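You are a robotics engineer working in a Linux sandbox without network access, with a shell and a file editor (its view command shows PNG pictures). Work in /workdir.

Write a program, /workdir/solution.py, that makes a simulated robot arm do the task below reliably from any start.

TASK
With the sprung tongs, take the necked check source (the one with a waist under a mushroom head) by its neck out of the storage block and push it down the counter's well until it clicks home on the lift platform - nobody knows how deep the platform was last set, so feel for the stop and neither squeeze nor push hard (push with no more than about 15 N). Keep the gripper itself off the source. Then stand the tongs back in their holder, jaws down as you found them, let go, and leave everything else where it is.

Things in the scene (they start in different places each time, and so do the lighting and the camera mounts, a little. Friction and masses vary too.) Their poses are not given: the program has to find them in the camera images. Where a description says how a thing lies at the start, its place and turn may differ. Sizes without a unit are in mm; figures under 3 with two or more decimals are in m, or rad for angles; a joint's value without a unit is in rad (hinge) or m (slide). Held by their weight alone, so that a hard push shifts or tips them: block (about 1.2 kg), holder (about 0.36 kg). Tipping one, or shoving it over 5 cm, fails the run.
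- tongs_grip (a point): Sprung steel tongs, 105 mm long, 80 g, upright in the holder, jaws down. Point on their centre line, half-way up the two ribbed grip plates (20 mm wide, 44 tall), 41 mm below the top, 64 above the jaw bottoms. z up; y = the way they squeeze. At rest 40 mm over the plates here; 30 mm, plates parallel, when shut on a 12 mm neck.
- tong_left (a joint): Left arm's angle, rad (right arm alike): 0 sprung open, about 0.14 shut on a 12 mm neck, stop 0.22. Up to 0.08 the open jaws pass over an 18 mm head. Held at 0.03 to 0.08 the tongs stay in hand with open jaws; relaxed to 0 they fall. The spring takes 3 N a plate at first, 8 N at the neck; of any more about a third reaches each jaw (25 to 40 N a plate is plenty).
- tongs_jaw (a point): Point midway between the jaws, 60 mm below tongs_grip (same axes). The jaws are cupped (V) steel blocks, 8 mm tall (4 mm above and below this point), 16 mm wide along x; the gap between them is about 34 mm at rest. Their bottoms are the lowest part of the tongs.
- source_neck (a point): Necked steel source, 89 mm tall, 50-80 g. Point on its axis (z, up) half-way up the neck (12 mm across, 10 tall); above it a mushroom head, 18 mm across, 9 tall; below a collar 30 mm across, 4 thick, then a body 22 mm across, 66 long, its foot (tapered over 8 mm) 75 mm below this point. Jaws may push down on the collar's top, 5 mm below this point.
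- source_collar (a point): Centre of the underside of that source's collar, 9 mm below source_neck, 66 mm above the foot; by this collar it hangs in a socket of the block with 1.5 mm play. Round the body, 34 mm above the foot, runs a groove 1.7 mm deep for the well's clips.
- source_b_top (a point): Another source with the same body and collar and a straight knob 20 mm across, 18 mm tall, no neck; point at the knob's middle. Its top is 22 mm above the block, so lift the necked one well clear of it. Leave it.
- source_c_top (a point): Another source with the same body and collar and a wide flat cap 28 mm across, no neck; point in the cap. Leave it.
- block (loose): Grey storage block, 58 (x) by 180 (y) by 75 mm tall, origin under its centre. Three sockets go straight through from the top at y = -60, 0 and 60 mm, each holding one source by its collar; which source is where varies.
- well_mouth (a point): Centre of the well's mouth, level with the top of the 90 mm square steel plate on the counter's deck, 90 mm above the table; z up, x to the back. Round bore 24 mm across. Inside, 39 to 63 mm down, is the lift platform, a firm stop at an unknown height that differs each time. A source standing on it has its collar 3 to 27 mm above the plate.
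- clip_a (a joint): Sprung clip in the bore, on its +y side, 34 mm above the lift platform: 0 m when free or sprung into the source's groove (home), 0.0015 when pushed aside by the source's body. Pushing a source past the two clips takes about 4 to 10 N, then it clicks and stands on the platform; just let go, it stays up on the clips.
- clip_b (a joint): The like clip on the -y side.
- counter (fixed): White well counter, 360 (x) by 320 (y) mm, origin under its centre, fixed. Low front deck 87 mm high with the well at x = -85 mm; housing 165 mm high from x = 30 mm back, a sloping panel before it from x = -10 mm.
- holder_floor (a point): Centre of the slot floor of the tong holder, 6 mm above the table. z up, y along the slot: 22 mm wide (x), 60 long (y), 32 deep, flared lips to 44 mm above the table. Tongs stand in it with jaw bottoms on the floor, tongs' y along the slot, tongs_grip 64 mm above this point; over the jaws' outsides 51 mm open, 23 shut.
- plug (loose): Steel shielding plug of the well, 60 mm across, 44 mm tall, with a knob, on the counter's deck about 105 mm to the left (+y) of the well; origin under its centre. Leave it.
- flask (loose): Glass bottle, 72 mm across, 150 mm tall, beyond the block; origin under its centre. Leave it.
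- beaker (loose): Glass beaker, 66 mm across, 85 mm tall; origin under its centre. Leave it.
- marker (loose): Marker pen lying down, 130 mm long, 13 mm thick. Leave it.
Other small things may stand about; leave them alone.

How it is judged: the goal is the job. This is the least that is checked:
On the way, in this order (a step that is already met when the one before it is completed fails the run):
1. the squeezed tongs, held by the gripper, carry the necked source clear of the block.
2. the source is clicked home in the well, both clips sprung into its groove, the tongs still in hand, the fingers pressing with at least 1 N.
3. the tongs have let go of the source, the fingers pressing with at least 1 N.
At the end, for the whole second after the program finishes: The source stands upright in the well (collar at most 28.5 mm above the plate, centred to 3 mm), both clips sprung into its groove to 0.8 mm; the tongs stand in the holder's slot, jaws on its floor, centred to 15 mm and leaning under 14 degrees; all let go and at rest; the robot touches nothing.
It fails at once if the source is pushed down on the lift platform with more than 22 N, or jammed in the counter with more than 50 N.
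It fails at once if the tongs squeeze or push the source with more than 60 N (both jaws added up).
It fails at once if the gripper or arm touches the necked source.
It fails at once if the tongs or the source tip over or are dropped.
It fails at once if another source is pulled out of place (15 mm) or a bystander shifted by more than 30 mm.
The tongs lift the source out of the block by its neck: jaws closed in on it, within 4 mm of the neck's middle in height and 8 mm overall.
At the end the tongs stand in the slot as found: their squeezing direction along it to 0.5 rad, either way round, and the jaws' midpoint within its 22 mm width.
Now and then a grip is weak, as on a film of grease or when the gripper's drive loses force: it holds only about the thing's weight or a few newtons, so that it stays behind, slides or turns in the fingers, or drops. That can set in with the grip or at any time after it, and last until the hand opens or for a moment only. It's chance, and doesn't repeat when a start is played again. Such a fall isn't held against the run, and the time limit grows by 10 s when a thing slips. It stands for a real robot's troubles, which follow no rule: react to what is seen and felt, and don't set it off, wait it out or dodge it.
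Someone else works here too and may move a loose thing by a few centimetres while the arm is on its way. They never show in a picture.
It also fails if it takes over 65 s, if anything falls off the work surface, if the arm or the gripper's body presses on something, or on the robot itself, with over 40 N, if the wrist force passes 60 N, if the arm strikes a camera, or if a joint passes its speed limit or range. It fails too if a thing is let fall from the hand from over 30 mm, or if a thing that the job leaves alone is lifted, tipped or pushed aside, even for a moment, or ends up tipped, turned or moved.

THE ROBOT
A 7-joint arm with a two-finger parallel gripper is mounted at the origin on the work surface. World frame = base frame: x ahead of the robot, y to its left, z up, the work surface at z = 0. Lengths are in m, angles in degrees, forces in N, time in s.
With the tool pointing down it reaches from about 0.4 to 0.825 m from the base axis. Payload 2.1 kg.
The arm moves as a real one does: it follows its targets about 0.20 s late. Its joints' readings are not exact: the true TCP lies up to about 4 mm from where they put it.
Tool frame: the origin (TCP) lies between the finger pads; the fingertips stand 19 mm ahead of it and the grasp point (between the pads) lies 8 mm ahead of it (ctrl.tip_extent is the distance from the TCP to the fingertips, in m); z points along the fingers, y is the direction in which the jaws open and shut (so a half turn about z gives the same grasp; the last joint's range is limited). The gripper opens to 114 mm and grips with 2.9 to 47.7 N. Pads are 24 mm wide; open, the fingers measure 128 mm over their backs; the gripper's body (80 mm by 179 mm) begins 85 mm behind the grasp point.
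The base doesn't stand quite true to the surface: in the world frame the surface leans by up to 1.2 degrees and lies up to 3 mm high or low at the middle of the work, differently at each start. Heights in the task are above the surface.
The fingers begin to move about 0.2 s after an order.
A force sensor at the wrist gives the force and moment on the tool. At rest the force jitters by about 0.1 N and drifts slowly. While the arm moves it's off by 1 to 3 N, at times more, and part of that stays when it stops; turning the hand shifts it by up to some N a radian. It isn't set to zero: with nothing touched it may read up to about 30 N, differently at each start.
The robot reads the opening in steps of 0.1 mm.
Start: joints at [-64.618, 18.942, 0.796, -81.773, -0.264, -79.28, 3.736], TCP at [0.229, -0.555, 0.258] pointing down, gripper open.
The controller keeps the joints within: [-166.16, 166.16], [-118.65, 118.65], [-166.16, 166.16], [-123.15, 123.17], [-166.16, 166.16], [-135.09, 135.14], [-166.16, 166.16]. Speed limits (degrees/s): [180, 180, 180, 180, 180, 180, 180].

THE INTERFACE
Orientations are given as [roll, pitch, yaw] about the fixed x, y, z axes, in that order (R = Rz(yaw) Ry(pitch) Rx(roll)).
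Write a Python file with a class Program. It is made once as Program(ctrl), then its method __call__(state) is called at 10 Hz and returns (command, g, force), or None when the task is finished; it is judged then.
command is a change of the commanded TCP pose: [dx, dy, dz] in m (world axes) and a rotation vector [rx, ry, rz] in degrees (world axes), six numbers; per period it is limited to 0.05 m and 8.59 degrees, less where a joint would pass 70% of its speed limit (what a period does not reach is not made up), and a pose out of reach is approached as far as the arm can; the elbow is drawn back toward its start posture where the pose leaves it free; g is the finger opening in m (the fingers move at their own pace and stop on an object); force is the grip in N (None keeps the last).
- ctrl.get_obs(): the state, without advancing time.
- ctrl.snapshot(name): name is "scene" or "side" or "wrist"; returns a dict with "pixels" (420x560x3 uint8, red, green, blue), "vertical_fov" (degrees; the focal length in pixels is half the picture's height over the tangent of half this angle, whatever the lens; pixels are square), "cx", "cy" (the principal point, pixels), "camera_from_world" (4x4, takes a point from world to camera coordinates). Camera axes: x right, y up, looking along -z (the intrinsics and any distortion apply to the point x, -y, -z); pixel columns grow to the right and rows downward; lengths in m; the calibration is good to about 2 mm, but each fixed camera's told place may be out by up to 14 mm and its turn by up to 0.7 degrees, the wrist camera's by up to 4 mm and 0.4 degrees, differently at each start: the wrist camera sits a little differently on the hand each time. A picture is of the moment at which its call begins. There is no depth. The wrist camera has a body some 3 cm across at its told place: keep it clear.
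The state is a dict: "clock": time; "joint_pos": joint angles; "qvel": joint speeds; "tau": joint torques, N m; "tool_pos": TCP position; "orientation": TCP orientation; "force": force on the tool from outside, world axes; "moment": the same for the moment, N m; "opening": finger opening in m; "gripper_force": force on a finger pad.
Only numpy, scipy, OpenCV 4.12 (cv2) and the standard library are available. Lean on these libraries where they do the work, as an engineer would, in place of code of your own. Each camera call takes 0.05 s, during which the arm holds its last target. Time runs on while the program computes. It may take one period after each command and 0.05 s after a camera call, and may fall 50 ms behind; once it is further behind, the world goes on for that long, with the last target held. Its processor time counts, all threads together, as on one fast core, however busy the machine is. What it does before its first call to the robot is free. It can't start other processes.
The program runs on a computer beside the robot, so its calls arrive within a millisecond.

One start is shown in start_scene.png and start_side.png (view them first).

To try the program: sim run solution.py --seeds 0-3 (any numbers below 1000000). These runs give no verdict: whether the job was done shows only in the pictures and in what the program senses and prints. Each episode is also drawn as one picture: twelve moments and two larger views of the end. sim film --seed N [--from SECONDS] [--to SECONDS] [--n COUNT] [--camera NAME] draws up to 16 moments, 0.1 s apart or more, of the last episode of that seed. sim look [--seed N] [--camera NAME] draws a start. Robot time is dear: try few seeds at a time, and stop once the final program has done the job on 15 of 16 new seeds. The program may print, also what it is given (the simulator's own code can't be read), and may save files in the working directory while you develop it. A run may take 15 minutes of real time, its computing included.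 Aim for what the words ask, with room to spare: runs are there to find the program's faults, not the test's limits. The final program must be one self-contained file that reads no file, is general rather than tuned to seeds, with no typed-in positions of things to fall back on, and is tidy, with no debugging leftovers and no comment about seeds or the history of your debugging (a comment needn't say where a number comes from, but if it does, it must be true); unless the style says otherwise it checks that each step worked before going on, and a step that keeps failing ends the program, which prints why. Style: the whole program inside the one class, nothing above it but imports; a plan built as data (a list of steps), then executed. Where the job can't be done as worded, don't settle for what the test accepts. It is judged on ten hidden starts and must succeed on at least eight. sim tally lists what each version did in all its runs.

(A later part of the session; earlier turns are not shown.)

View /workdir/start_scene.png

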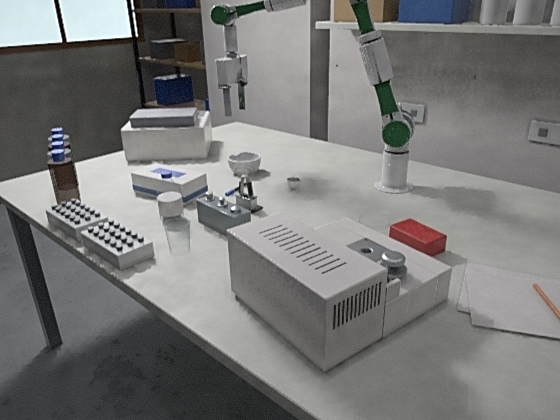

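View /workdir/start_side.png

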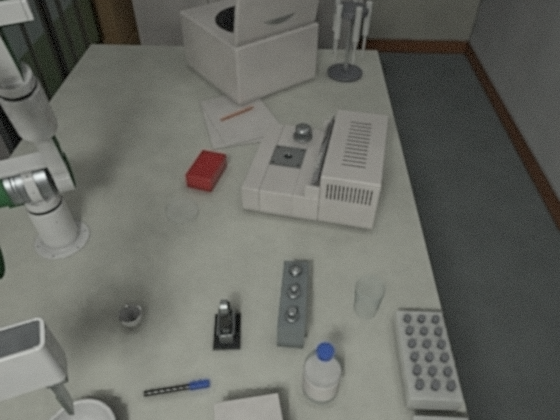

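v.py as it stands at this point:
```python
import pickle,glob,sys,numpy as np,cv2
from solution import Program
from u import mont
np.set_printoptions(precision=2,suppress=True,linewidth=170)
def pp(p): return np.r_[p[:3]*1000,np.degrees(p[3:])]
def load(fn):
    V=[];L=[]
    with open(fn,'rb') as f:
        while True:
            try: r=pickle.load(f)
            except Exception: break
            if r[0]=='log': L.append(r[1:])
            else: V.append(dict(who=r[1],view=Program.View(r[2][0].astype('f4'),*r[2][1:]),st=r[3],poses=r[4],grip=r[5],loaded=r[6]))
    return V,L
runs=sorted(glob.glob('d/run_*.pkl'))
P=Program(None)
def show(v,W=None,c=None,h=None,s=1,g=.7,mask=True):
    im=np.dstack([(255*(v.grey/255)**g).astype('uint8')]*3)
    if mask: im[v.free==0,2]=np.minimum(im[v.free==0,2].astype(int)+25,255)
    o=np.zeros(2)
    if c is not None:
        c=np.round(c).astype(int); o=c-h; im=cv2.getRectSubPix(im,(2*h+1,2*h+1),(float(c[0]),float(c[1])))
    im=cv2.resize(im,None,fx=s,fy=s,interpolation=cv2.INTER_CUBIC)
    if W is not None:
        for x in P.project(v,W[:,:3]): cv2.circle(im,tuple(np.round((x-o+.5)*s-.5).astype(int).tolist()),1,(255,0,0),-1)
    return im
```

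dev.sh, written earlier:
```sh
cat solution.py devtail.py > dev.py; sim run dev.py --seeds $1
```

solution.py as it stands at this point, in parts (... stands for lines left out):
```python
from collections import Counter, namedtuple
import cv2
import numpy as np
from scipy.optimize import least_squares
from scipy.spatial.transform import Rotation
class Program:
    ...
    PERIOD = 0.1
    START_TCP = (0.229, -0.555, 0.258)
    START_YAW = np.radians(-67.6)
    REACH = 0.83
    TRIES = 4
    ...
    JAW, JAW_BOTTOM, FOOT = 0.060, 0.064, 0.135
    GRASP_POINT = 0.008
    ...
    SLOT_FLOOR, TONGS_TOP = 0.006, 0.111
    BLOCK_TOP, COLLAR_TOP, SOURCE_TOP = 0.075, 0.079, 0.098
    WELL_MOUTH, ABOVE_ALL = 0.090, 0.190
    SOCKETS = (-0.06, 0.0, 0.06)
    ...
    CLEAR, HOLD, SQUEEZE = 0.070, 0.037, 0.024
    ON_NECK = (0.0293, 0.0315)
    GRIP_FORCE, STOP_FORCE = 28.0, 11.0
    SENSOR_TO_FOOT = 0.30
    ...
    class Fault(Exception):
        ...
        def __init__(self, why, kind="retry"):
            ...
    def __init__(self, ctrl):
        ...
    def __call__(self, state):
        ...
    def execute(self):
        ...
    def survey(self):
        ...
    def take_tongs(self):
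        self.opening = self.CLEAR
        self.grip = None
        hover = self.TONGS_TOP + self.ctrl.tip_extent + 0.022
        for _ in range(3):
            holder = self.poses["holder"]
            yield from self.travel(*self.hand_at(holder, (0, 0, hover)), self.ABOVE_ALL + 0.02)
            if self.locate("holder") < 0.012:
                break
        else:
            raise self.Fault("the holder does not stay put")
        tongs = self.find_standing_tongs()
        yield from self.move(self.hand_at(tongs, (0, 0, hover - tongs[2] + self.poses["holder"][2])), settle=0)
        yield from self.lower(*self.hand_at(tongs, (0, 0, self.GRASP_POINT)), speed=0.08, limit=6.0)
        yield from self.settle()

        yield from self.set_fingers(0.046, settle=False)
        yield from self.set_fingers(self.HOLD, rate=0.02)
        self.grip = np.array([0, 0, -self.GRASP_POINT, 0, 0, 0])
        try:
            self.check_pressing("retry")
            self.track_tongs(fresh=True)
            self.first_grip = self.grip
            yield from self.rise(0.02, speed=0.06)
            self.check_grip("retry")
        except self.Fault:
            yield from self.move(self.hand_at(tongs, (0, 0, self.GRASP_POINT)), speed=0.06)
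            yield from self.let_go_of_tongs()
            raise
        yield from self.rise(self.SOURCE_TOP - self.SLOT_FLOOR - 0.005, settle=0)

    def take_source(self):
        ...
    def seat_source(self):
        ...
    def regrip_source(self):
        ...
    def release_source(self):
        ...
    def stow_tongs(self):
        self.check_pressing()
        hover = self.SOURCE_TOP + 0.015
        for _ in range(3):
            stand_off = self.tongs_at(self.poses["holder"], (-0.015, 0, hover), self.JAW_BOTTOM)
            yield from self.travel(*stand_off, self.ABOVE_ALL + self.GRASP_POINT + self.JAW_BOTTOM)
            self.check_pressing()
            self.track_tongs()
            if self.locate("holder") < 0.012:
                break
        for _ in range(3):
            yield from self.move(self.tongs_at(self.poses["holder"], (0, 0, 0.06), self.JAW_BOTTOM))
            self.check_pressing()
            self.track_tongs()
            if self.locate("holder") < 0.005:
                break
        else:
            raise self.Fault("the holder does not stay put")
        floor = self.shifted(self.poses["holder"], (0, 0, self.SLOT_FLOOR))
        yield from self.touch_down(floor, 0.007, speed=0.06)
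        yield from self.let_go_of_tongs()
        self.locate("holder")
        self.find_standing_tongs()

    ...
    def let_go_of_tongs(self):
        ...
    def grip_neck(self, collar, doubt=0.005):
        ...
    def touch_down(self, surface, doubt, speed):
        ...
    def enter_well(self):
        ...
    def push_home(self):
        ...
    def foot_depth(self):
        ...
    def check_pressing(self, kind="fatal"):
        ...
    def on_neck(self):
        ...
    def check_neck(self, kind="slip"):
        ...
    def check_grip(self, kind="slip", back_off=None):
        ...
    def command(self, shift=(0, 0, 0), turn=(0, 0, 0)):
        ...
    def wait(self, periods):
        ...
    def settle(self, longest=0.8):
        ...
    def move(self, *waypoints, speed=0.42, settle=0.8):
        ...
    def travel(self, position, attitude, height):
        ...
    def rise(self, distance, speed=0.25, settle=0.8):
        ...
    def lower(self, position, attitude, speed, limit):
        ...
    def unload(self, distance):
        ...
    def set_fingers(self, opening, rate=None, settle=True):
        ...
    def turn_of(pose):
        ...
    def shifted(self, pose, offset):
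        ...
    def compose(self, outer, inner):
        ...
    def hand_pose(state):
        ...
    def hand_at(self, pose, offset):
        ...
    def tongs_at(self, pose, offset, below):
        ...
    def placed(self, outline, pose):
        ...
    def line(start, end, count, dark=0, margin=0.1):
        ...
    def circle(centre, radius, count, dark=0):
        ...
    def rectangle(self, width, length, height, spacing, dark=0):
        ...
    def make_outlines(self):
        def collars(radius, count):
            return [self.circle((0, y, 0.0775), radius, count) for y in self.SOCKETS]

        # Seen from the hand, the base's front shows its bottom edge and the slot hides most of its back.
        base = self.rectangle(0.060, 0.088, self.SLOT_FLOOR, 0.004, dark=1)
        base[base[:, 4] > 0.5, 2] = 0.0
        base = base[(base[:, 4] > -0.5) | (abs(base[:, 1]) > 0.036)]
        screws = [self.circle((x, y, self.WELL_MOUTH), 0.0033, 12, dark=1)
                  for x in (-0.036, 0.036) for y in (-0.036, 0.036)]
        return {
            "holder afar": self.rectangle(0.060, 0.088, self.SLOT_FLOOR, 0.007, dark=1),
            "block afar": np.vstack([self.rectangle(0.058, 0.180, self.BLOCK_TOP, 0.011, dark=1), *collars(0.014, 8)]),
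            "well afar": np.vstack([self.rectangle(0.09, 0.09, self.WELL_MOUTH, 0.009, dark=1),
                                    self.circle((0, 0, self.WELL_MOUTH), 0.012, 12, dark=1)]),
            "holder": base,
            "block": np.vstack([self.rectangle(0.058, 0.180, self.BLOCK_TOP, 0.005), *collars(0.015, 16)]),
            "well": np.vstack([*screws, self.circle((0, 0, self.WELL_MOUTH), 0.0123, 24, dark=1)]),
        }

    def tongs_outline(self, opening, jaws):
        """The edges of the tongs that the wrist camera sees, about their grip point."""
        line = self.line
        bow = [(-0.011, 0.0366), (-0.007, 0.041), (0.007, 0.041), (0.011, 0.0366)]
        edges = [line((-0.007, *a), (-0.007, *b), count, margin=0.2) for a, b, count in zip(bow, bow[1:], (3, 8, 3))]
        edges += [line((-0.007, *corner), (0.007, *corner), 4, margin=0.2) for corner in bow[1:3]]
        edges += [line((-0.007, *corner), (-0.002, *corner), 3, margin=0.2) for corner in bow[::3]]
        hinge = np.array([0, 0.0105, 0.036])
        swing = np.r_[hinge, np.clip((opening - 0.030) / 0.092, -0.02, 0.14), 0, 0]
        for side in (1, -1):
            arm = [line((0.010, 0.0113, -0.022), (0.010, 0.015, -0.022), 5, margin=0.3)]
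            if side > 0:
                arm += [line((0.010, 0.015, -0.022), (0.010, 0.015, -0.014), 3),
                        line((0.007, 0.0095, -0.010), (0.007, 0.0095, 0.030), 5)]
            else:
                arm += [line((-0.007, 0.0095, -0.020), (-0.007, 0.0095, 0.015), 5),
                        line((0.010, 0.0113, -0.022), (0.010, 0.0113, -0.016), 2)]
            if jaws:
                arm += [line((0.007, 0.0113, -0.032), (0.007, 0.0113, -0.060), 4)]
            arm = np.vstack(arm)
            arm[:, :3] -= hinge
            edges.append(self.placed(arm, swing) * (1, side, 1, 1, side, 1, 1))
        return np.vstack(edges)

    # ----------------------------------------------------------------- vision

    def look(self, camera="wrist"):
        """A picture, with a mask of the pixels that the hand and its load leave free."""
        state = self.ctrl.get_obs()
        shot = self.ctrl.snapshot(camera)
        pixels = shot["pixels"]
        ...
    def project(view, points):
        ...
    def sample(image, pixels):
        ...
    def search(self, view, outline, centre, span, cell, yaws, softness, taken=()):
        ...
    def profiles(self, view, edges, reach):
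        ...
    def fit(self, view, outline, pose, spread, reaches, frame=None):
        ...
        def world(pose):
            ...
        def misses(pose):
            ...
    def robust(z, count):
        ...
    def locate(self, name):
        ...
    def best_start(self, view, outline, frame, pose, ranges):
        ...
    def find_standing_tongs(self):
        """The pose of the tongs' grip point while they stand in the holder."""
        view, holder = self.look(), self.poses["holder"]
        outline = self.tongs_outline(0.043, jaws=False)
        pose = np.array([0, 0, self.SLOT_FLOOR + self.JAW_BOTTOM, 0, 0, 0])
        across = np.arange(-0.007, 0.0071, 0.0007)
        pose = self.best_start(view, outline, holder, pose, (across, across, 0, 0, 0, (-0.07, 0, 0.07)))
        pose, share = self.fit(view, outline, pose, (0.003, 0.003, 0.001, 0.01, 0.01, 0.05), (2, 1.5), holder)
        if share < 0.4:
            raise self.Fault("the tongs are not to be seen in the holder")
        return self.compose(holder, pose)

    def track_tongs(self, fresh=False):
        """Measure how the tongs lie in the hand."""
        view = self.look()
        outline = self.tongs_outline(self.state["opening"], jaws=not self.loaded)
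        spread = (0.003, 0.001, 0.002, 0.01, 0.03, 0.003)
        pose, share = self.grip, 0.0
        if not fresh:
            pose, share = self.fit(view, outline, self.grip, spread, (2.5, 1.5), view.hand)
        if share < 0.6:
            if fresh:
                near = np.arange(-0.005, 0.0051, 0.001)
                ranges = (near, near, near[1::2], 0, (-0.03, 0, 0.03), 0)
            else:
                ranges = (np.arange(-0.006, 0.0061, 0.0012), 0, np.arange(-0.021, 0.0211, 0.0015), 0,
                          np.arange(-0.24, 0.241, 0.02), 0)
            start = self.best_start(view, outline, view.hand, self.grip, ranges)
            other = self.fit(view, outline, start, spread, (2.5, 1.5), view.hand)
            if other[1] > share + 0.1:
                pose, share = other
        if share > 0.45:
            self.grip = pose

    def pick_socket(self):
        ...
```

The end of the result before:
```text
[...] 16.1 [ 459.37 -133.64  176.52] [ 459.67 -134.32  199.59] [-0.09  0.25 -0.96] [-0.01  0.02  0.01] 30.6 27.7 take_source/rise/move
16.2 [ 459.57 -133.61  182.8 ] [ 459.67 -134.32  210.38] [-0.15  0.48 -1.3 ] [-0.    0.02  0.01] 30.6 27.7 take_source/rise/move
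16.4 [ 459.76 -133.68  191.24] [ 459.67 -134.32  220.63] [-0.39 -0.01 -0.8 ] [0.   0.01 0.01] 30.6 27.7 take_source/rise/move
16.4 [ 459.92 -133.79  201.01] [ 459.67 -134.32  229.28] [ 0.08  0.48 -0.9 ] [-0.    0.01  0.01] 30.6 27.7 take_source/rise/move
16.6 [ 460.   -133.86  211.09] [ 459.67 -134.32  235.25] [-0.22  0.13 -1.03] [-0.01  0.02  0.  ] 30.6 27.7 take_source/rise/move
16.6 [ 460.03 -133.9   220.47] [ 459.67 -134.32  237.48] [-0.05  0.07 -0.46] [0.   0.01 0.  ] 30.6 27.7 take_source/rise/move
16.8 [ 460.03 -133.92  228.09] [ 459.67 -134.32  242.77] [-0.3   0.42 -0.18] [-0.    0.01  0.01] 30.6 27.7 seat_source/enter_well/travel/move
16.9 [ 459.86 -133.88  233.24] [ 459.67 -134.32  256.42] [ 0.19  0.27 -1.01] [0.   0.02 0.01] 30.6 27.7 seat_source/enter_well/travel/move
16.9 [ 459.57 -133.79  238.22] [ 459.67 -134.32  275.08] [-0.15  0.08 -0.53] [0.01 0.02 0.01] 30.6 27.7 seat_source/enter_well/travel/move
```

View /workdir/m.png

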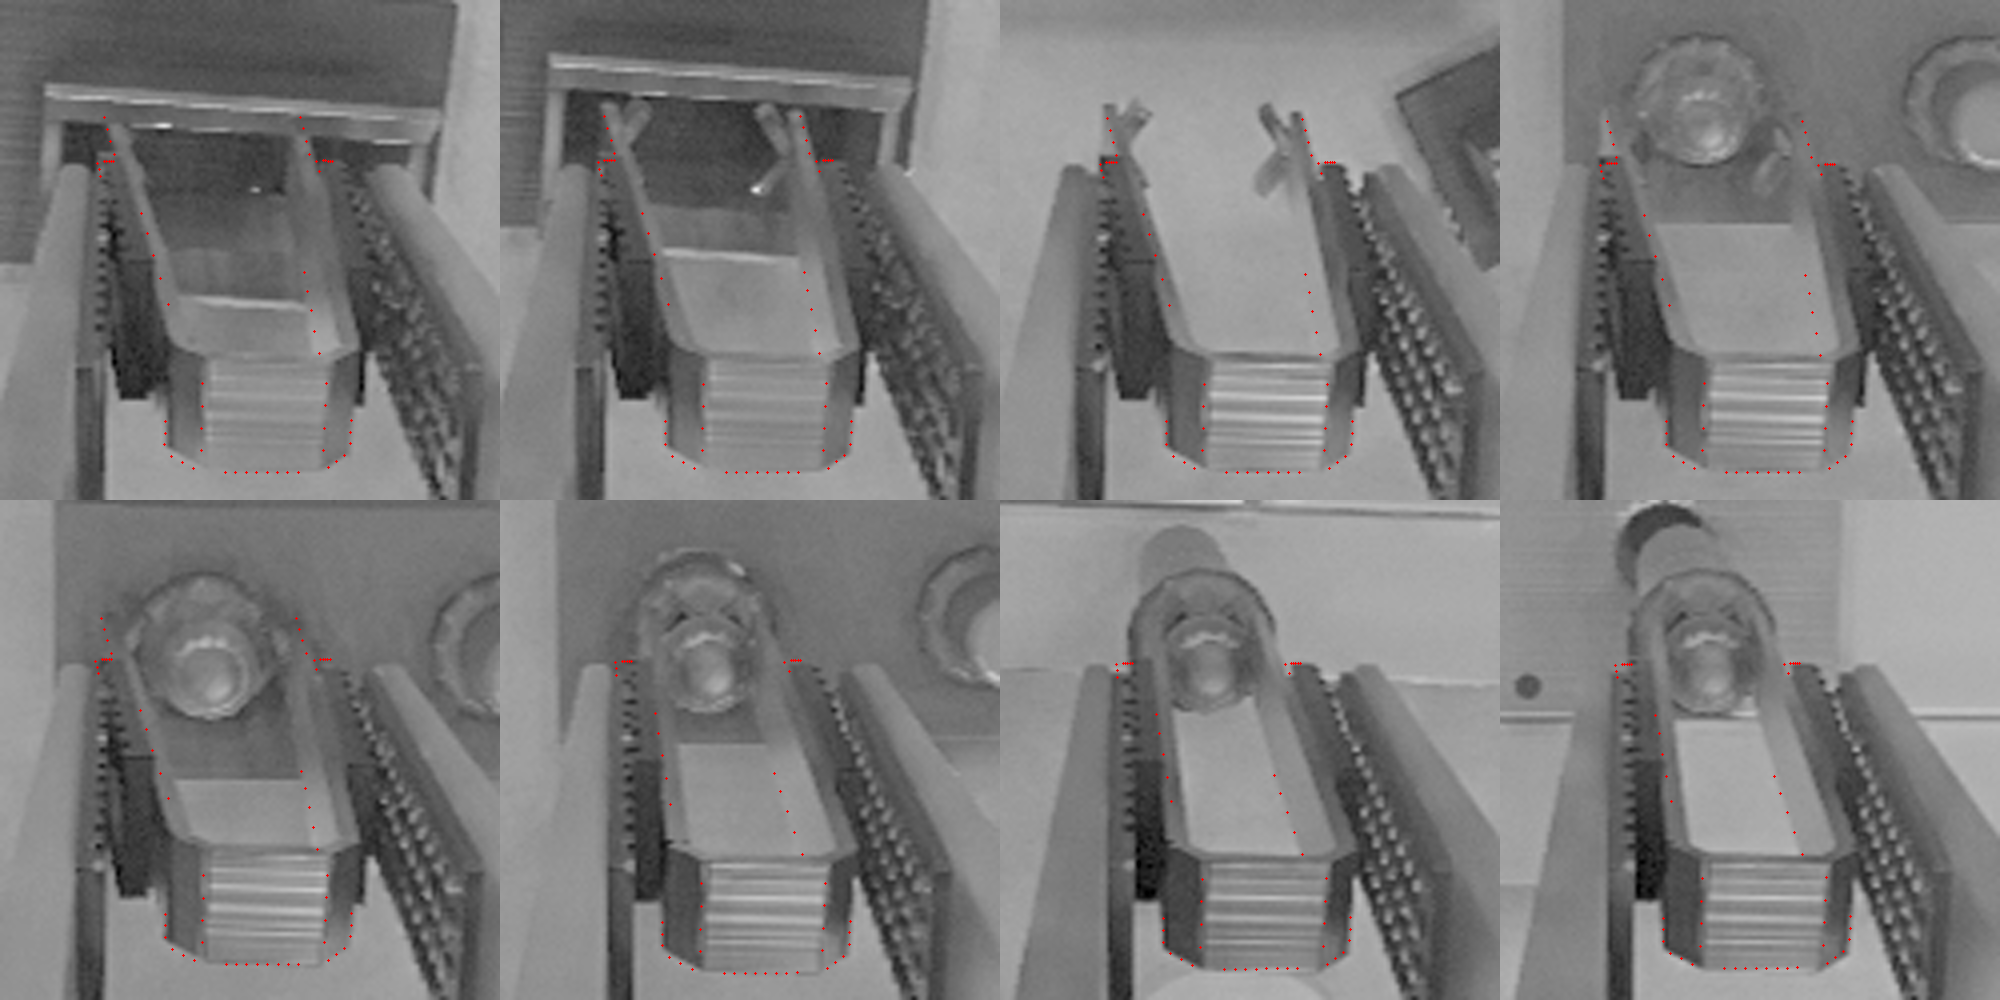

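```bash
cd /workdir; python3 - <<'E'
s=open('solution.py').read()
a=s.index('    def tongs_outline'); b=s.index('    # ----------------------------------------------------------------- vision')
s=s[:a]+'''    def tongs_outline(self, opening):
        """The edges of the tongs and their load that the wrist camera sees, about the grip point."""
        line = self.line
        bow = [(-0.011, 0.0366), (-0.007, 0.041), (0.007, 0.041), (0.011, 0.0366)]
        edges = [line((-0.007, *a), (-0.007, *b), count, margin=0.2) for a, b, count in zip(bow, bow[1:], (3, 6, 3))]
        edges += [line((-0.007, *corner), (0.007, *corner), 4, margin=0.2) for corner in bow[1:3]]
        edges += [line((-0.007, *corner), (-0.002, *corner), 3, margin=0.2) for corner in bow[::3]]
        hinge = np.array([0, 0.0105, 0.036])
        swing = np.r_[hinge, np.clip((opening - 0.030) / 0.092, -0.02, 0.14), 0, 0]
        for side in (1, -1):
            arm = [line((0.010, 0.0113, -0.022), (0.010, 0.015, -0.022), 5, dark=1, margin=0.3)]
            if side > 0:
                arm += [line((0.010, 0.015, -0.022), (0.010, 0.015, -0.014), 3, dark=1),
                        line((-0.0093, 0.015, 0.022), (-0.0093, 0.012, 0.022), 5, dark=1, margin=0.3),
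                        line((0.007, 0.0095, -0.010), (0.007, 0.0095, 0.030), 4)]
            else:
                arm += [line((-0.007, 0.0095, -0.020), (-0.007, 0.0095, 0.015), 4),
                        line((0.010, 0.0113, -0.016), (0.010, 0.0113, -0.022), 2, dark=1)]
            if not self.loaded:
                arm += [line((0.007, 0.0113, -0.032), (0.007, 0.0113, -0.060), 3),
                        line((0, 0.0072, -0.056), (0.007, 0.0026, -0.056), 4, margin=0.2)]
                if side < 0:
                    arm += [line((0, 0.0072, -0.064), (-0.007, 0.0026, -0.064), 4, margin=0.3)]
            arm = np.vstack(arm)
            arm[:, :3] -= hinge
            edges.append(self.placed(arm, swing) * (1, side, 1, side, 1, side, 1))
        if self.loaded:
            for radius, below in ((0.015, 0.068), (0.011, 0.127)):
                rim = self.circle((0, 0, -below), radius, 24)
                edges.append(rim[rim[:, 0] > 0.2 * radius])
        return np.vstack(edges)

'''+s[b:]
s=s.replace('self.tongs_outline(0.043, jaws=False)','self.tongs_outline(0.043)').replace(', jaws=not self.loaded)',')')
s=s.replace('0.060, 0.088','0.060, 0.0892')
s=s.replace('''(across, across, 0, 0, 0, (-0.07, 0, 0.07))''','(across, across, 0, 0, 0, 0)').replace('(0.003, 0.003, 0.001, 0.01, 0.01, 0.05)','(0.003, 0.003, 0.001, 0.005, 0.005, 0.002)')
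open('solution.py','w').write(s)
E
cat > t7.py <<'E'
from v import *
ims=[]
for f in runs[int(sys.argv[1]):int(sys.argv[2])]:
  V,L=load(f); print(f); k=0
  for x in V:
    if x['who'] in('track_tongs',):
      if k==0: P.grip=np.array([0,0,-.008-(.004 if f in runs[:2] else 0),0,0,0])
      P.loaded=x['loaded'];P.state=x['st'];P.look=lambda:x['view'];P.track_tongs(k==0); k+=1
      M=P.tongs_outline(x['st']['opening']); print(x['st']['clock'],pp(P.grip),P.shifted(P.grip,(0,0,-.135 if P.loaded else -.06))[:3]*1000,P.fit(x['view'],M,P.grip,(1e-5,)*6,(1.5,),x['view'].hand)[1])
      if k in (1,3,4,7): ims.append(show(x['view'],P.placed(P.placed(M,P.grip),x['view'].hand),(315,255),66,4,mask=False))
mont(ims,4)
E
python3 t7.py 0 2
```

View /workdir/m.png

```text
d/run_1799223973694.pkl
6.3667 [ -2.4   -1.63 -10.43   1.17   0.62   0.05] [ -3.05  -0.4  -70.42] 0.5972222222222222
7.3167 [ -2.46  -1.7  -10.76   1.15   0.34   0.11] [ -2.82  -0.49 -70.74] 0.7222222222222222
9.3667 [ -2.26  -1.47 -10.2    1.27   0.93   0.26] [ -3.24  -0.14 -70.18] 0.7361111111111112
10.4167 [-2.08 -1.47 -9.61  1.26  1.26  0.38] [ -3.4   -0.16 -69.58] 0.6805555555555556
11.4167 [-1.69 -1.23 -8.79  1.22  1.52  0.45] [ -3.29   0.04 -68.76] 0.7222222222222222
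12.4667 [-1.57 -1.26 -8.47  1.19  1.72  0.51] [ -3.38  -0.03 -68.43] 0.6805555555555556
13.4667 [-1.67 -1.21 -8.91  1.27  1.32  0.57] [ -3.06   0.1  -68.88] 0.7083333333333334
14.5167 [-1.8  -1.28 -9.28  1.43  1.18  0.68] [ -3.06   0.2  -69.24] 0.6805555555555556
15.5167 [-1.53 -1.18 -8.61  1.24  1.5   0.7 ] [ -3.12   0.09 -68.57] 0.7083333333333334
16.5667 [-1.5  -1.16 -8.68  1.39  1.32  0.79] [ -2.9    0.27 -68.65] 0.6805555555555556
d/run_1799223974085.pkl
7.6 [-2.34  2.82 -9.39  0.68  0.78 -0.05] [ -3.15   3.53 -69.38] 0.5416666666666666
8.55 [-2.26  2.74 -9.43  0.69  0.74 -0.18] [ -3.04   3.46 -69.42] 0.6666666666666666
10.7 [-1.97  2.73 -8.69  0.58  0.88 -0.36] [ -2.89   3.34 -68.68] 0.5833333333333334
11.95 [-1.76  2.67 -8.5   0.41  0.89 -0.43] [ -2.69   3.1  -68.49] 0.6111111111111112
14.15 [-2.19  2.98 -9.52  0.97  1.95 -0.48] [ -4.22   4.01 -69.47] 0.4583333333333333
15.8 [-2.05  3.65 -8.24  1.34  1.5  -0.6 ] [  -5.55    6.84 -143.16] 0.5394736842105263
19.25 [-2.75  2.81 -9.36  0.44  1.99 -0.72] [  -7.43    3.91 -144.28] 0.7105263157894737
20.25 [ -3.49   2.43 -10.79   0.3    1.57  -0.83] [  -7.17    3.2  -145.74] 0.7236842105263158
21.35 [ -3.21   2.55 -10.42   0.44   1.83  -0.94] [  -7.49    3.65 -145.35] 0.7368421052631579
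22.45 [ -3.48   2.46 -10.82   0.32   1.41  -1.01] [  -6.8     3.29 -145.78] 0.6842105263157895
23.55 [ -3.29   2.52 -10.6    0.41   1.81  -1.15] [  -7.52    3.58 -145.53] 0.75
24.55 [ -3.58   2.36 -11.06   0.29   1.47  -1.2 ] [  -7.02    3.12 -146.01] 0.7368421052631579
25.65 [ -3.36   2.51 -10.7    0.45   1.79  -1.31] [  -7.56    3.66 -145.63] 0.8026315789473685
26.75 [ -3.27   2.53 -10.4    0.32   1.6   -1.35] [  -7.03    3.38 -145.35] 0.7105263157894737
```

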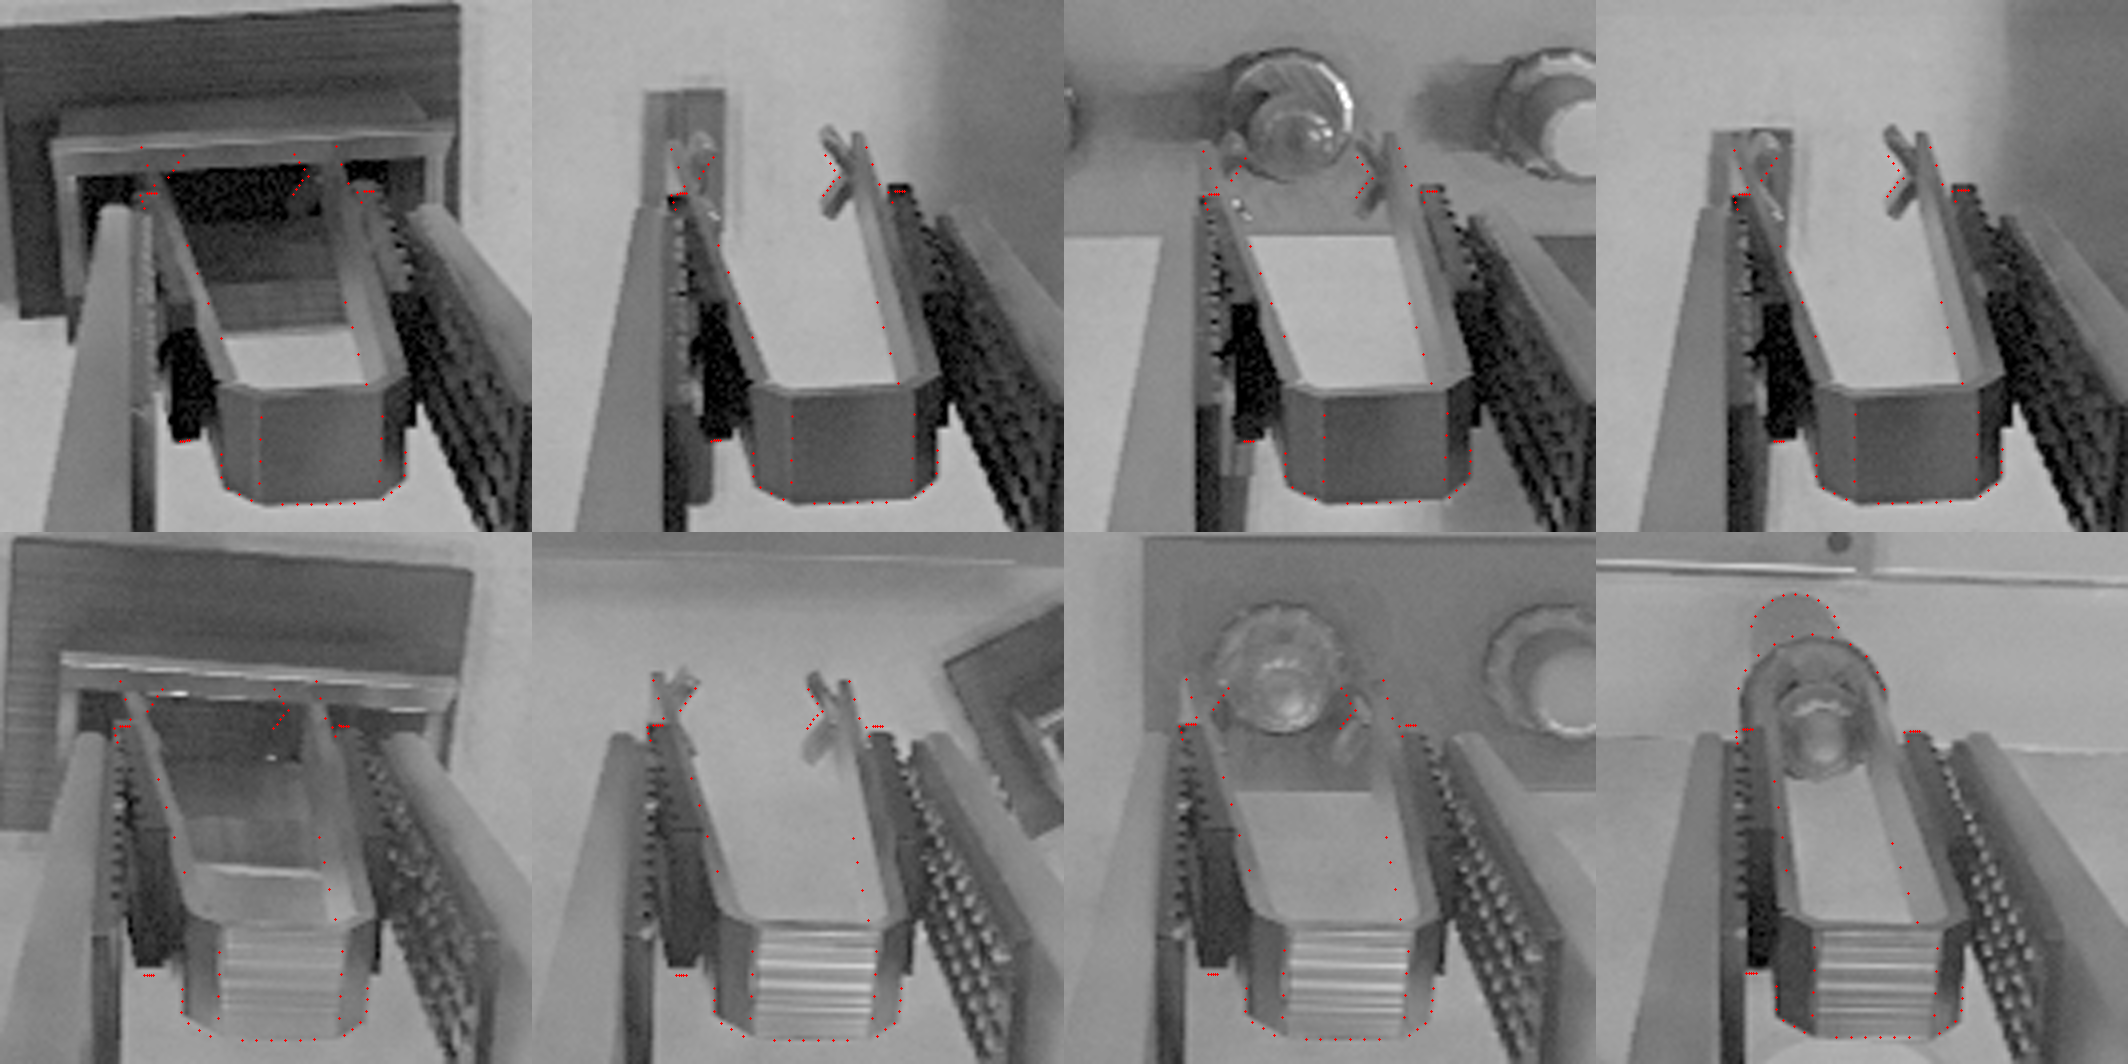

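```bash
cd /workdir; sed -i 's/spread = (0.003, 0.001, 0.002, 0.01, 0.03, 0.003)/spread = (0.003, 0.001, 0.0007, 0.01, 0.03, 0.02)/' solution.py; python3 t7.py 0 2 | awk 'NR%2==1'; bash dev.sh 2-5
```

```text
d/run_1799223973694.pkl
7.3167 [ -2.35  -1.66 -10.61   1.14   0.35   0.84] [ -2.73  -0.47 -70.6 ] 0.7777777777777778
10.4167 [ -1.92  -1.47 -10.33   1.45   0.31   2.2 ] [ -2.31   0.04 -70.31] 0.7638888888888888
12.4667 [ -1.8   -1.45 -10.07   1.37   0.42   2.49] [ -2.3   -0.03 -70.05] 0.7777777777777778
14.5167 [ -1.8   -1.47 -10.     1.34   0.49   2.61] [ -2.37  -0.09 -69.98] 0.8055555555555556
16.5667 [-1.65 -1.34 -9.73  1.41  0.54  2.6 ] [ -2.28   0.11 -69.71] 0.75
7.6 [-2.15  2.9  -8.68  0.72  1.28 -1.06] [ -3.47   3.68 -68.66] 0.5694444444444444
10.7 [-2.31  2.56 -9.31  0.49  1.15 -2.63] [ -3.49   3.13 -69.29] 0.7916666666666666
14.15 [-2.72  2.96 -9.76  1.13  2.76 -2.95] [ -5.54   4.3  -69.68] 0.6666666666666666
19.25 [-3.01  2.72 -9.61  0.4   1.9  -3.91] [  -7.4     3.97 -144.53] 0.7368421052631579
21.35 [ -3.24   2.62 -10.06   0.37   1.87  -3.51] [  -7.59    3.76 -144.99] 0.7894736842105263
23.55 [ -3.34   2.57 -10.38   0.38   1.8   -3.24] [  -7.53    3.7  -145.31] 0.8026315789473685
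25.65 [ -3.27   2.59 -10.33   0.38   1.84  -3.13] [  -7.55    3.73 -145.26] 0.8157894736842105
seed 2: ran (41.16 s, 0.31 s of it while the program computed)
  peaks (forces smoothed over 0.04 s; joint_speed as a share of its limit): {'wrist_N': 9.94, 'joint_speed': 0.31}
  printed:
    d/run_1799224141282.pkl
    3.0 holder [422.7 -75.3  -4.1  -0.    0.  -18.8] 0.82 0.98
    3.7 holder [423.1 -75.3  -3.2  -0.    0.  -18.8] 0.83 1.00
    standing [ 0.7 -1.1 70.5  0.3  0.3  0. ] 0.60
    7.4   grip [ 1.2 -1.  -4.   0.6  1.9 -1.7] 0.67 op 37.0 F 4.2
    8.4   grip [ 1.5 -0.9 -3.7  0.5  1.7 -1.3] 0.72 op 37.0 F 4.2
    11.1   grip [ 1.7 -0.9 -4.2  0.9  1.  -0.8] 0.81 op 37.0 F 4.2
    11.1 block [ 501.4 -256.9   -5.8    0.1    0.    -3.3] 0.75 0.82
    socket 0.06
    12.3   grip [ 1.4 -0.8 -4.5  1.   1.  -0.3] 0.75 op 37.0 F 4.2
    12.3 block [ 500.5 -257.1   -6.7    0.1    0.1   -3.5] 0.55 0.76
    14.4 touch err [0.6 0.2 4.8]
    14.4   grip [ 1.3 -0.8 -5.   1.2  1.4 -1.3] 0.78 op 37.0 F 4.3
    16.0   grip [ 1.3  0.1 -4.8  1.3  0.3 -0.7] 0.61 op 30.1 F 28.0
    20.0   grip [ 0.9 -0.6 -4.9  0.1  0.9 -0.9] 0.67 op 30.1 F 28.0
    20.0 well [590.6 206.3   1.5   0.    0.   -9.9] 0.87 0.93
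    20.9   grip [ 0.8 -0.7 -5.   0.1  0.8 -1.2] 0.62 op 30.1 F 28.0
    20.9 well [591.2 206.9   1.8  -0.    0.   -9.9] 0.37 0.86
    27.9   grip [ 2.1 -0.1 -1.3 -0.4  2.9 -2. ] 0.53 op 30.1 F 28.0
    28.6   grip [ 2.1 -0.1 -1.3 -0.4  3.  -2.1] 0.55 op 30.1 F 28.0
    The source stands on the platform, 49 mm down.
    34.3   grip [ 2.5 -0.4 -2.  -0.   1.9 -0.9] 0.81 op 37.0 F 4.2
    34.3 holder [423.2 -75.4  -4.7   0.    0.  -19. ] 0.81 1.00
    35.3   grip [ 2.  -0.5 -2.3 -0.1  2.3 -1.1] 0.68 op 37.0 F 4.2
    35.3 holder [423.1 -75.3  -3.7   0.   -0.  -18.7] 0.75 1.00
    37.6 touch err [0.6 0.2 5.3]
    39.8 holder [423.  -75.3  -4.3   0.   -0.  -18.5] 0.81 1.00
    standing [-0.6 -1.  70.2  0.3  0.  -0. ] 0.58
    Done: the source is home and the tongs stand in their holder.
seed 3: ran (39.27 s, 0.37 s of it while the program computed)
  peaks (forces smoothed over 0.04 s; joint_speed as a share of its limit): {'wrist_N': 11.13, 'joint_speed': 0.31}
  printed:
    d/run_1799224142113.pkl
    2.8 holder [ 526.2 -248.4   -3.8   -0.     0.     9.2] 0.76 1.00
    3.4 holder [ 526.1 -248.6   -4.     0.     0.     9.3] 0.80 0.98
    standing [-0.1 -0.6 71.4  0.3 -0.6 -0. ] 0.60
    7.0   grip [ 1.2  0.1 -4.   0.3  0.3 -1.9] 0.68 op 37.0 F 4.3
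    8.0   grip [ 1.3 -0.1 -4.4  0.2 -0.3 -1.8] 0.68 op 37.0 F 4.3
    9.8   grip [ 0.9  0.  -4.9  0.5 -0.2 -1.9] 0.78 op 37.0 F 4.3
    9.8 block [ 631.2 -197.1   -1.4    0.1    0.    -3.2] 0.76 0.83
    socket 0.0
    10.9   grip [ 1.2 -0.1 -4.7  0.4 -0.5 -0.7] 0.74 op 37.0 F 4.3
    10.9 block [ 630.1 -196.9   -1.5    0.2   -0.2   -3.2] 0.54 0.70
    13.2 touch err [0.1 0.4 3.6]
    13.2   grip [ 1.2  0.5 -4.4  1.3 -0.3 -0.6] 0.61 op 37.0 F 4.4
    14.8   grip [ 1.   0.8 -3.9  1.4  0.1 -0.1] 0.54 op 30.1 F 28.0
    19.2   grip [ 1.  -0.  -4.1  0.1 -0.3 -0.1] 0.62 op 30.1 F 28.0
    19.2 well [456.3 282.5  -1.2   0.    0.    1.4] 0.85 0.94
    20.2   grip [ 1.1 -0.1 -4.7  0.1 -1.   0.2] 0.62 op 30.1 F 28.0
    20.2 well [456.3 282.9  -1.4   0.   -0.    1.4] 0.37 0.83
    The source stands on the platform, 38 mm down.
    32.0   grip [ 1.5  0.2 -3.1  0.2 -0.5 -1. ] 0.83 op 37.0 F 4.2
    32.0 holder [ 526.7 -248.3   -4.4   -0.     0.     9. ] 0.78 1.00
    33.0   grip [ 1.  -0.1 -4.2  0.1 -0.9 -1.3] 0.79 op 37.0 F 4.2
    33.0 holder [ 526.5 -248.8   -3.8   -0.     0.     9.1] 0.75 1.00
    35.7 touch err [0.1 0.4 3.4]
    37.9 holder [ 526.2 -248.6   -4.4   -0.     0.     8.9] 0.80 0.98
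    standing [-1.5  0.5 71.3  0.  -0.3 -0. ] 0.60
    Done: the source is home and the tongs stand in their holder.
seed 4: ran (29.1 s, 0.1 s of it while the program computed)
  peaks (forces smoothed over 0.04 s; joint_speed as a share of its limit): {'wrist_N': 2.86, 'joint_speed': 0.27}
  printed:
    d/run_1799224142036.pkl
    2.5 holder [ 364.4 -262.4    2.7   -0.    -0.   -12.9] 0.78 1.00
    standing [ 1.7 -0.9 70.1 -0.5  0.2  0. ] 0.54
    6.2   grip [ 0.4 -0.1 -4.1 -0.3  2.2 -1.8] 0.51 op 37.0 F 4.1
    7.2   grip [ 0.4 -0.2 -4.1 -0.4  2.2 -2. ] 0.68 op 37.0 F 4.1
    9.9   grip [ 0.5 -0.2 -4.1 -0.4  2.  -2.7] 0.72 op 37.0 F 4.1
    9.9 block [ 705.7 -120.2   -2.2   -0.1    0.1   -3. ] 0.75 0.89
    socket 0.0
    11.3   grip [ 0.4 -0.2 -4.3 -0.5  2.3 -2.2] 0.68 op 37.0 F 4.1
    11.3 block [ 706.1 -120.2   -1.8   -0.1    0.2   -2.9] 0.50 0.86
    13.8 touch err [0.6 0.4 2.9]
    13.8   grip [ 0.9 -0.3 -4.5 -0.6  2.2 -0.8] 0.61 op 37.0 F 4.1
    15.4   grip [ 0.  -0.3 -3.8 -0.5  2.9 -2.5] 0.66 op 30.1 F 28.0
    19.6   grip [ 0.3 -0.2 -3.8 -0.3  2.2 -2.1] 0.67 op 30.1 F 28.0
    19.6 well [488.8 266.3  -0.5   0.    0.   -9.8] 0.89 0.93
    20.9   grip [ 0.1 -0.3 -4.1 -0.3  2.  -2.7] 0.70 op 30.1 F 28.0
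    20.9 well [488.8 266.3  -0.5   0.    0.   -9.8] 0.36 0.36
    20.9 s, seat_source: the well is not to be seen
    22.0   grip [ 0.1 -0.4 -4.3 -0.2  2.1 -2.4] 0.75 op 30.1 F 28.0
    22.0 well [488.8 266.6  -0.7   0.    0.   -9.9] 0.90 0.90
    23.2   grip [-0.  -0.3 -4.4 -0.2  1.9 -2.8] 0.72 op 30.1 F 28.0
    23.2 well [488.8 266.6  -0.7   0.    0.   -9.9] 0.39 0.38
    23.2 s, seat_source: the well is not to be seen
    24.4   grip [ 0.  -0.3 -4.4 -0.2  2.1 -2.5] 0.72 op 30.1 F 28.0
    24.4 well [488.7 266.6  -0.4   0.    0.   -9.9] 0.90 0.93
    25.4   grip [-0.1 -0.3 -4.5 -0.2  1.9 -2.8] 0.72 op 30.1 F 28.0
    25.4 well [488.7 266.6  -0.4   0.    0.   -9.9] 0.36 0.35
    25.4 s, seat_source: the well is not to be seen
    26.7   grip [ 0.  -0.3 -4.5 -0.2  2.  -2.5] 0.67 op 30.1 F 28.0
    26.7 well [488.7 266.6  -1.    0.    0.   -9.9] 0.90 0.92
    27.7   grip [-0.1 -0.3 -4.4 -0.2  2.  -2.9] 0.66 op 30.1 F 28.0
    27.7 well [488.7 266.6  -1.    0.    0.   -9.9] 0.39 0.38
    27.7 s, seat_source: the well is not to be seen
    Stopped in seat_source: the well is not to be seen
seed 5: ran (49.88 s, 0.28 s of it while the program computed)
  peaks (forces smoothed over 0.04 s; joint_speed as a share of its limit): {'wrist_N': 11.82, 'joint_speed': 0.27}
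  printed:
    d/run_1799224141876.pkl
    2.8 holder [ 463.7 -142.9   -6.5    0.    -0.   -22.5] 0.82 0.96
    standing [ 1.  -2.  70.3 -0.2 -0.1  0. ] 0.54
    6.6   grip [ 2.1 -2.6 -3.6 -0.8 -0.3  0.8] 0.61 op 37.0 F 4.1
    7.5   grip [ 2.8 -2.5 -3.3 -1.  -1.2  1.8] 0.65 op 37.0 F 4.1
    10.2   grip [ 1.6 -2.2 -3.6 -0.3  0.7  0.4] 0.64 op 37.0 F 4.1
    10.2 block [ 612.1 -305.2   -9.1    0.1    0.1   -3.3] 0.71 0.68
    socket 0.06
    11.4   grip [ 1.3 -1.5 -3.   0.6  1.7 -1.6] 0.78 op 37.0 F 4.1
    11.4 block [ 609.8 -306.7  -11.9    0.    -0.2   -2.6] 0.55 0.62
    14.1 s, take_source: met something on the way down
    15.4   grip [ 1.8 -1.1 -2.8  1.5  1.9 -1. ] 0.67 op 37.0 F 4.1
    15.4 block [ 612.1 -305.4   -8.9    0.     0.1   -3.3] 0.77 0.70
    socket 0.06
    16.5   grip [ 1.7 -1.1 -2.7  1.5  1.9 -1.3] 0.65 op 37.0 F 4.1
    16.5 block [ 610.  -306.2  -11.     0.    -0.1   -2.5] 0.53 0.63
    19.3 s, take_source: met something on the way down
    20.6   grip [ 2.  -1.  -2.6  1.4  2.2 -0.8] 0.68 op 37.0 F 4.1
    20.6 block [ 612.2 -305.3   -8.9    0.2    0.    -3.3] 0.78 0.69
    socket 0.06
    21.8   grip [ 1.8 -0.9 -2.5  1.5  2.1 -0.6] 0.68 op 37.0 F 4.1
    21.8 block [ 610.3 -305.7  -10.     0.1   -0.    -2.2] 0.52 0.64
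    24.0 touch err [ 0.7 -0.5  6.1]
    24.0   grip [ 2.  -0.6 -2.6  1.9  3.2 -0.8] 0.69 op 37.0 F 4.3
    25.6   grip [ 1.7 -0.4 -2.9  1.1  1.7 -1.3] 0.70 op 30.1 F 28.0
    30.2   grip [ 1.3 -0.9 -2.9  0.2  2.5  0.1] 0.72 op 30.1 F 28.0
    30.2 well [489.3 286.4   2.    0.1   0.   -5.6] 0.90 0.97
    31.5   grip [ 1.3 -0.8 -3.1  0.3  2.3 -0.6] 0.67 op 30.1 F 28.0
    31.5 well [489.5 287.7   2.2   0.    0.1  -5.5] 0.36 0.83
    36.5   grip [ 0.9 -0.6 -2.9  0.5  3.2  0.1] 0.53 op 30.1 F 28.0
    The source stands on the platform, 38 mm down.
    42.5   grip [ 1.7 -0.8 -2.5  1.   3.   0. ] 0.65 op 37.0 F 4.1
    42.5 holder [ 463.7 -143.1   -6.8   -0.     0.   -22.6] 0.80 1.00
    43.5   grip [ 1.6 -1.  -2.9  1.   2.9 -1.1] 0.67 op 37.0 F 4.1
    43.5 holder [ 464.7 -143.5   -5.3    0.    -0.   -20.5] 0.71 0.73
    46.2 touch err [0.7 0.2 3. ]
    48.5 holder [ 463.8 -143.    -6.7   -0.     0.   -22.5] 0.79 0.94
    standing [-0.8 -0.9 69.5  0.2  0.4  0. ] 0.65
    Done: the source is home and the tongs stand in their holder.
seed 2 drawn, picture: /workdir/pics/film_9_2.png
seed 3 drawn, picture: /workdir/pics/film_9_3.png
seed 4 drawn, picture: /workdir/pics/film_9_4.png
seed 5 drawn, picture: /workdir/pics/film_9_5.png
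4 run
```

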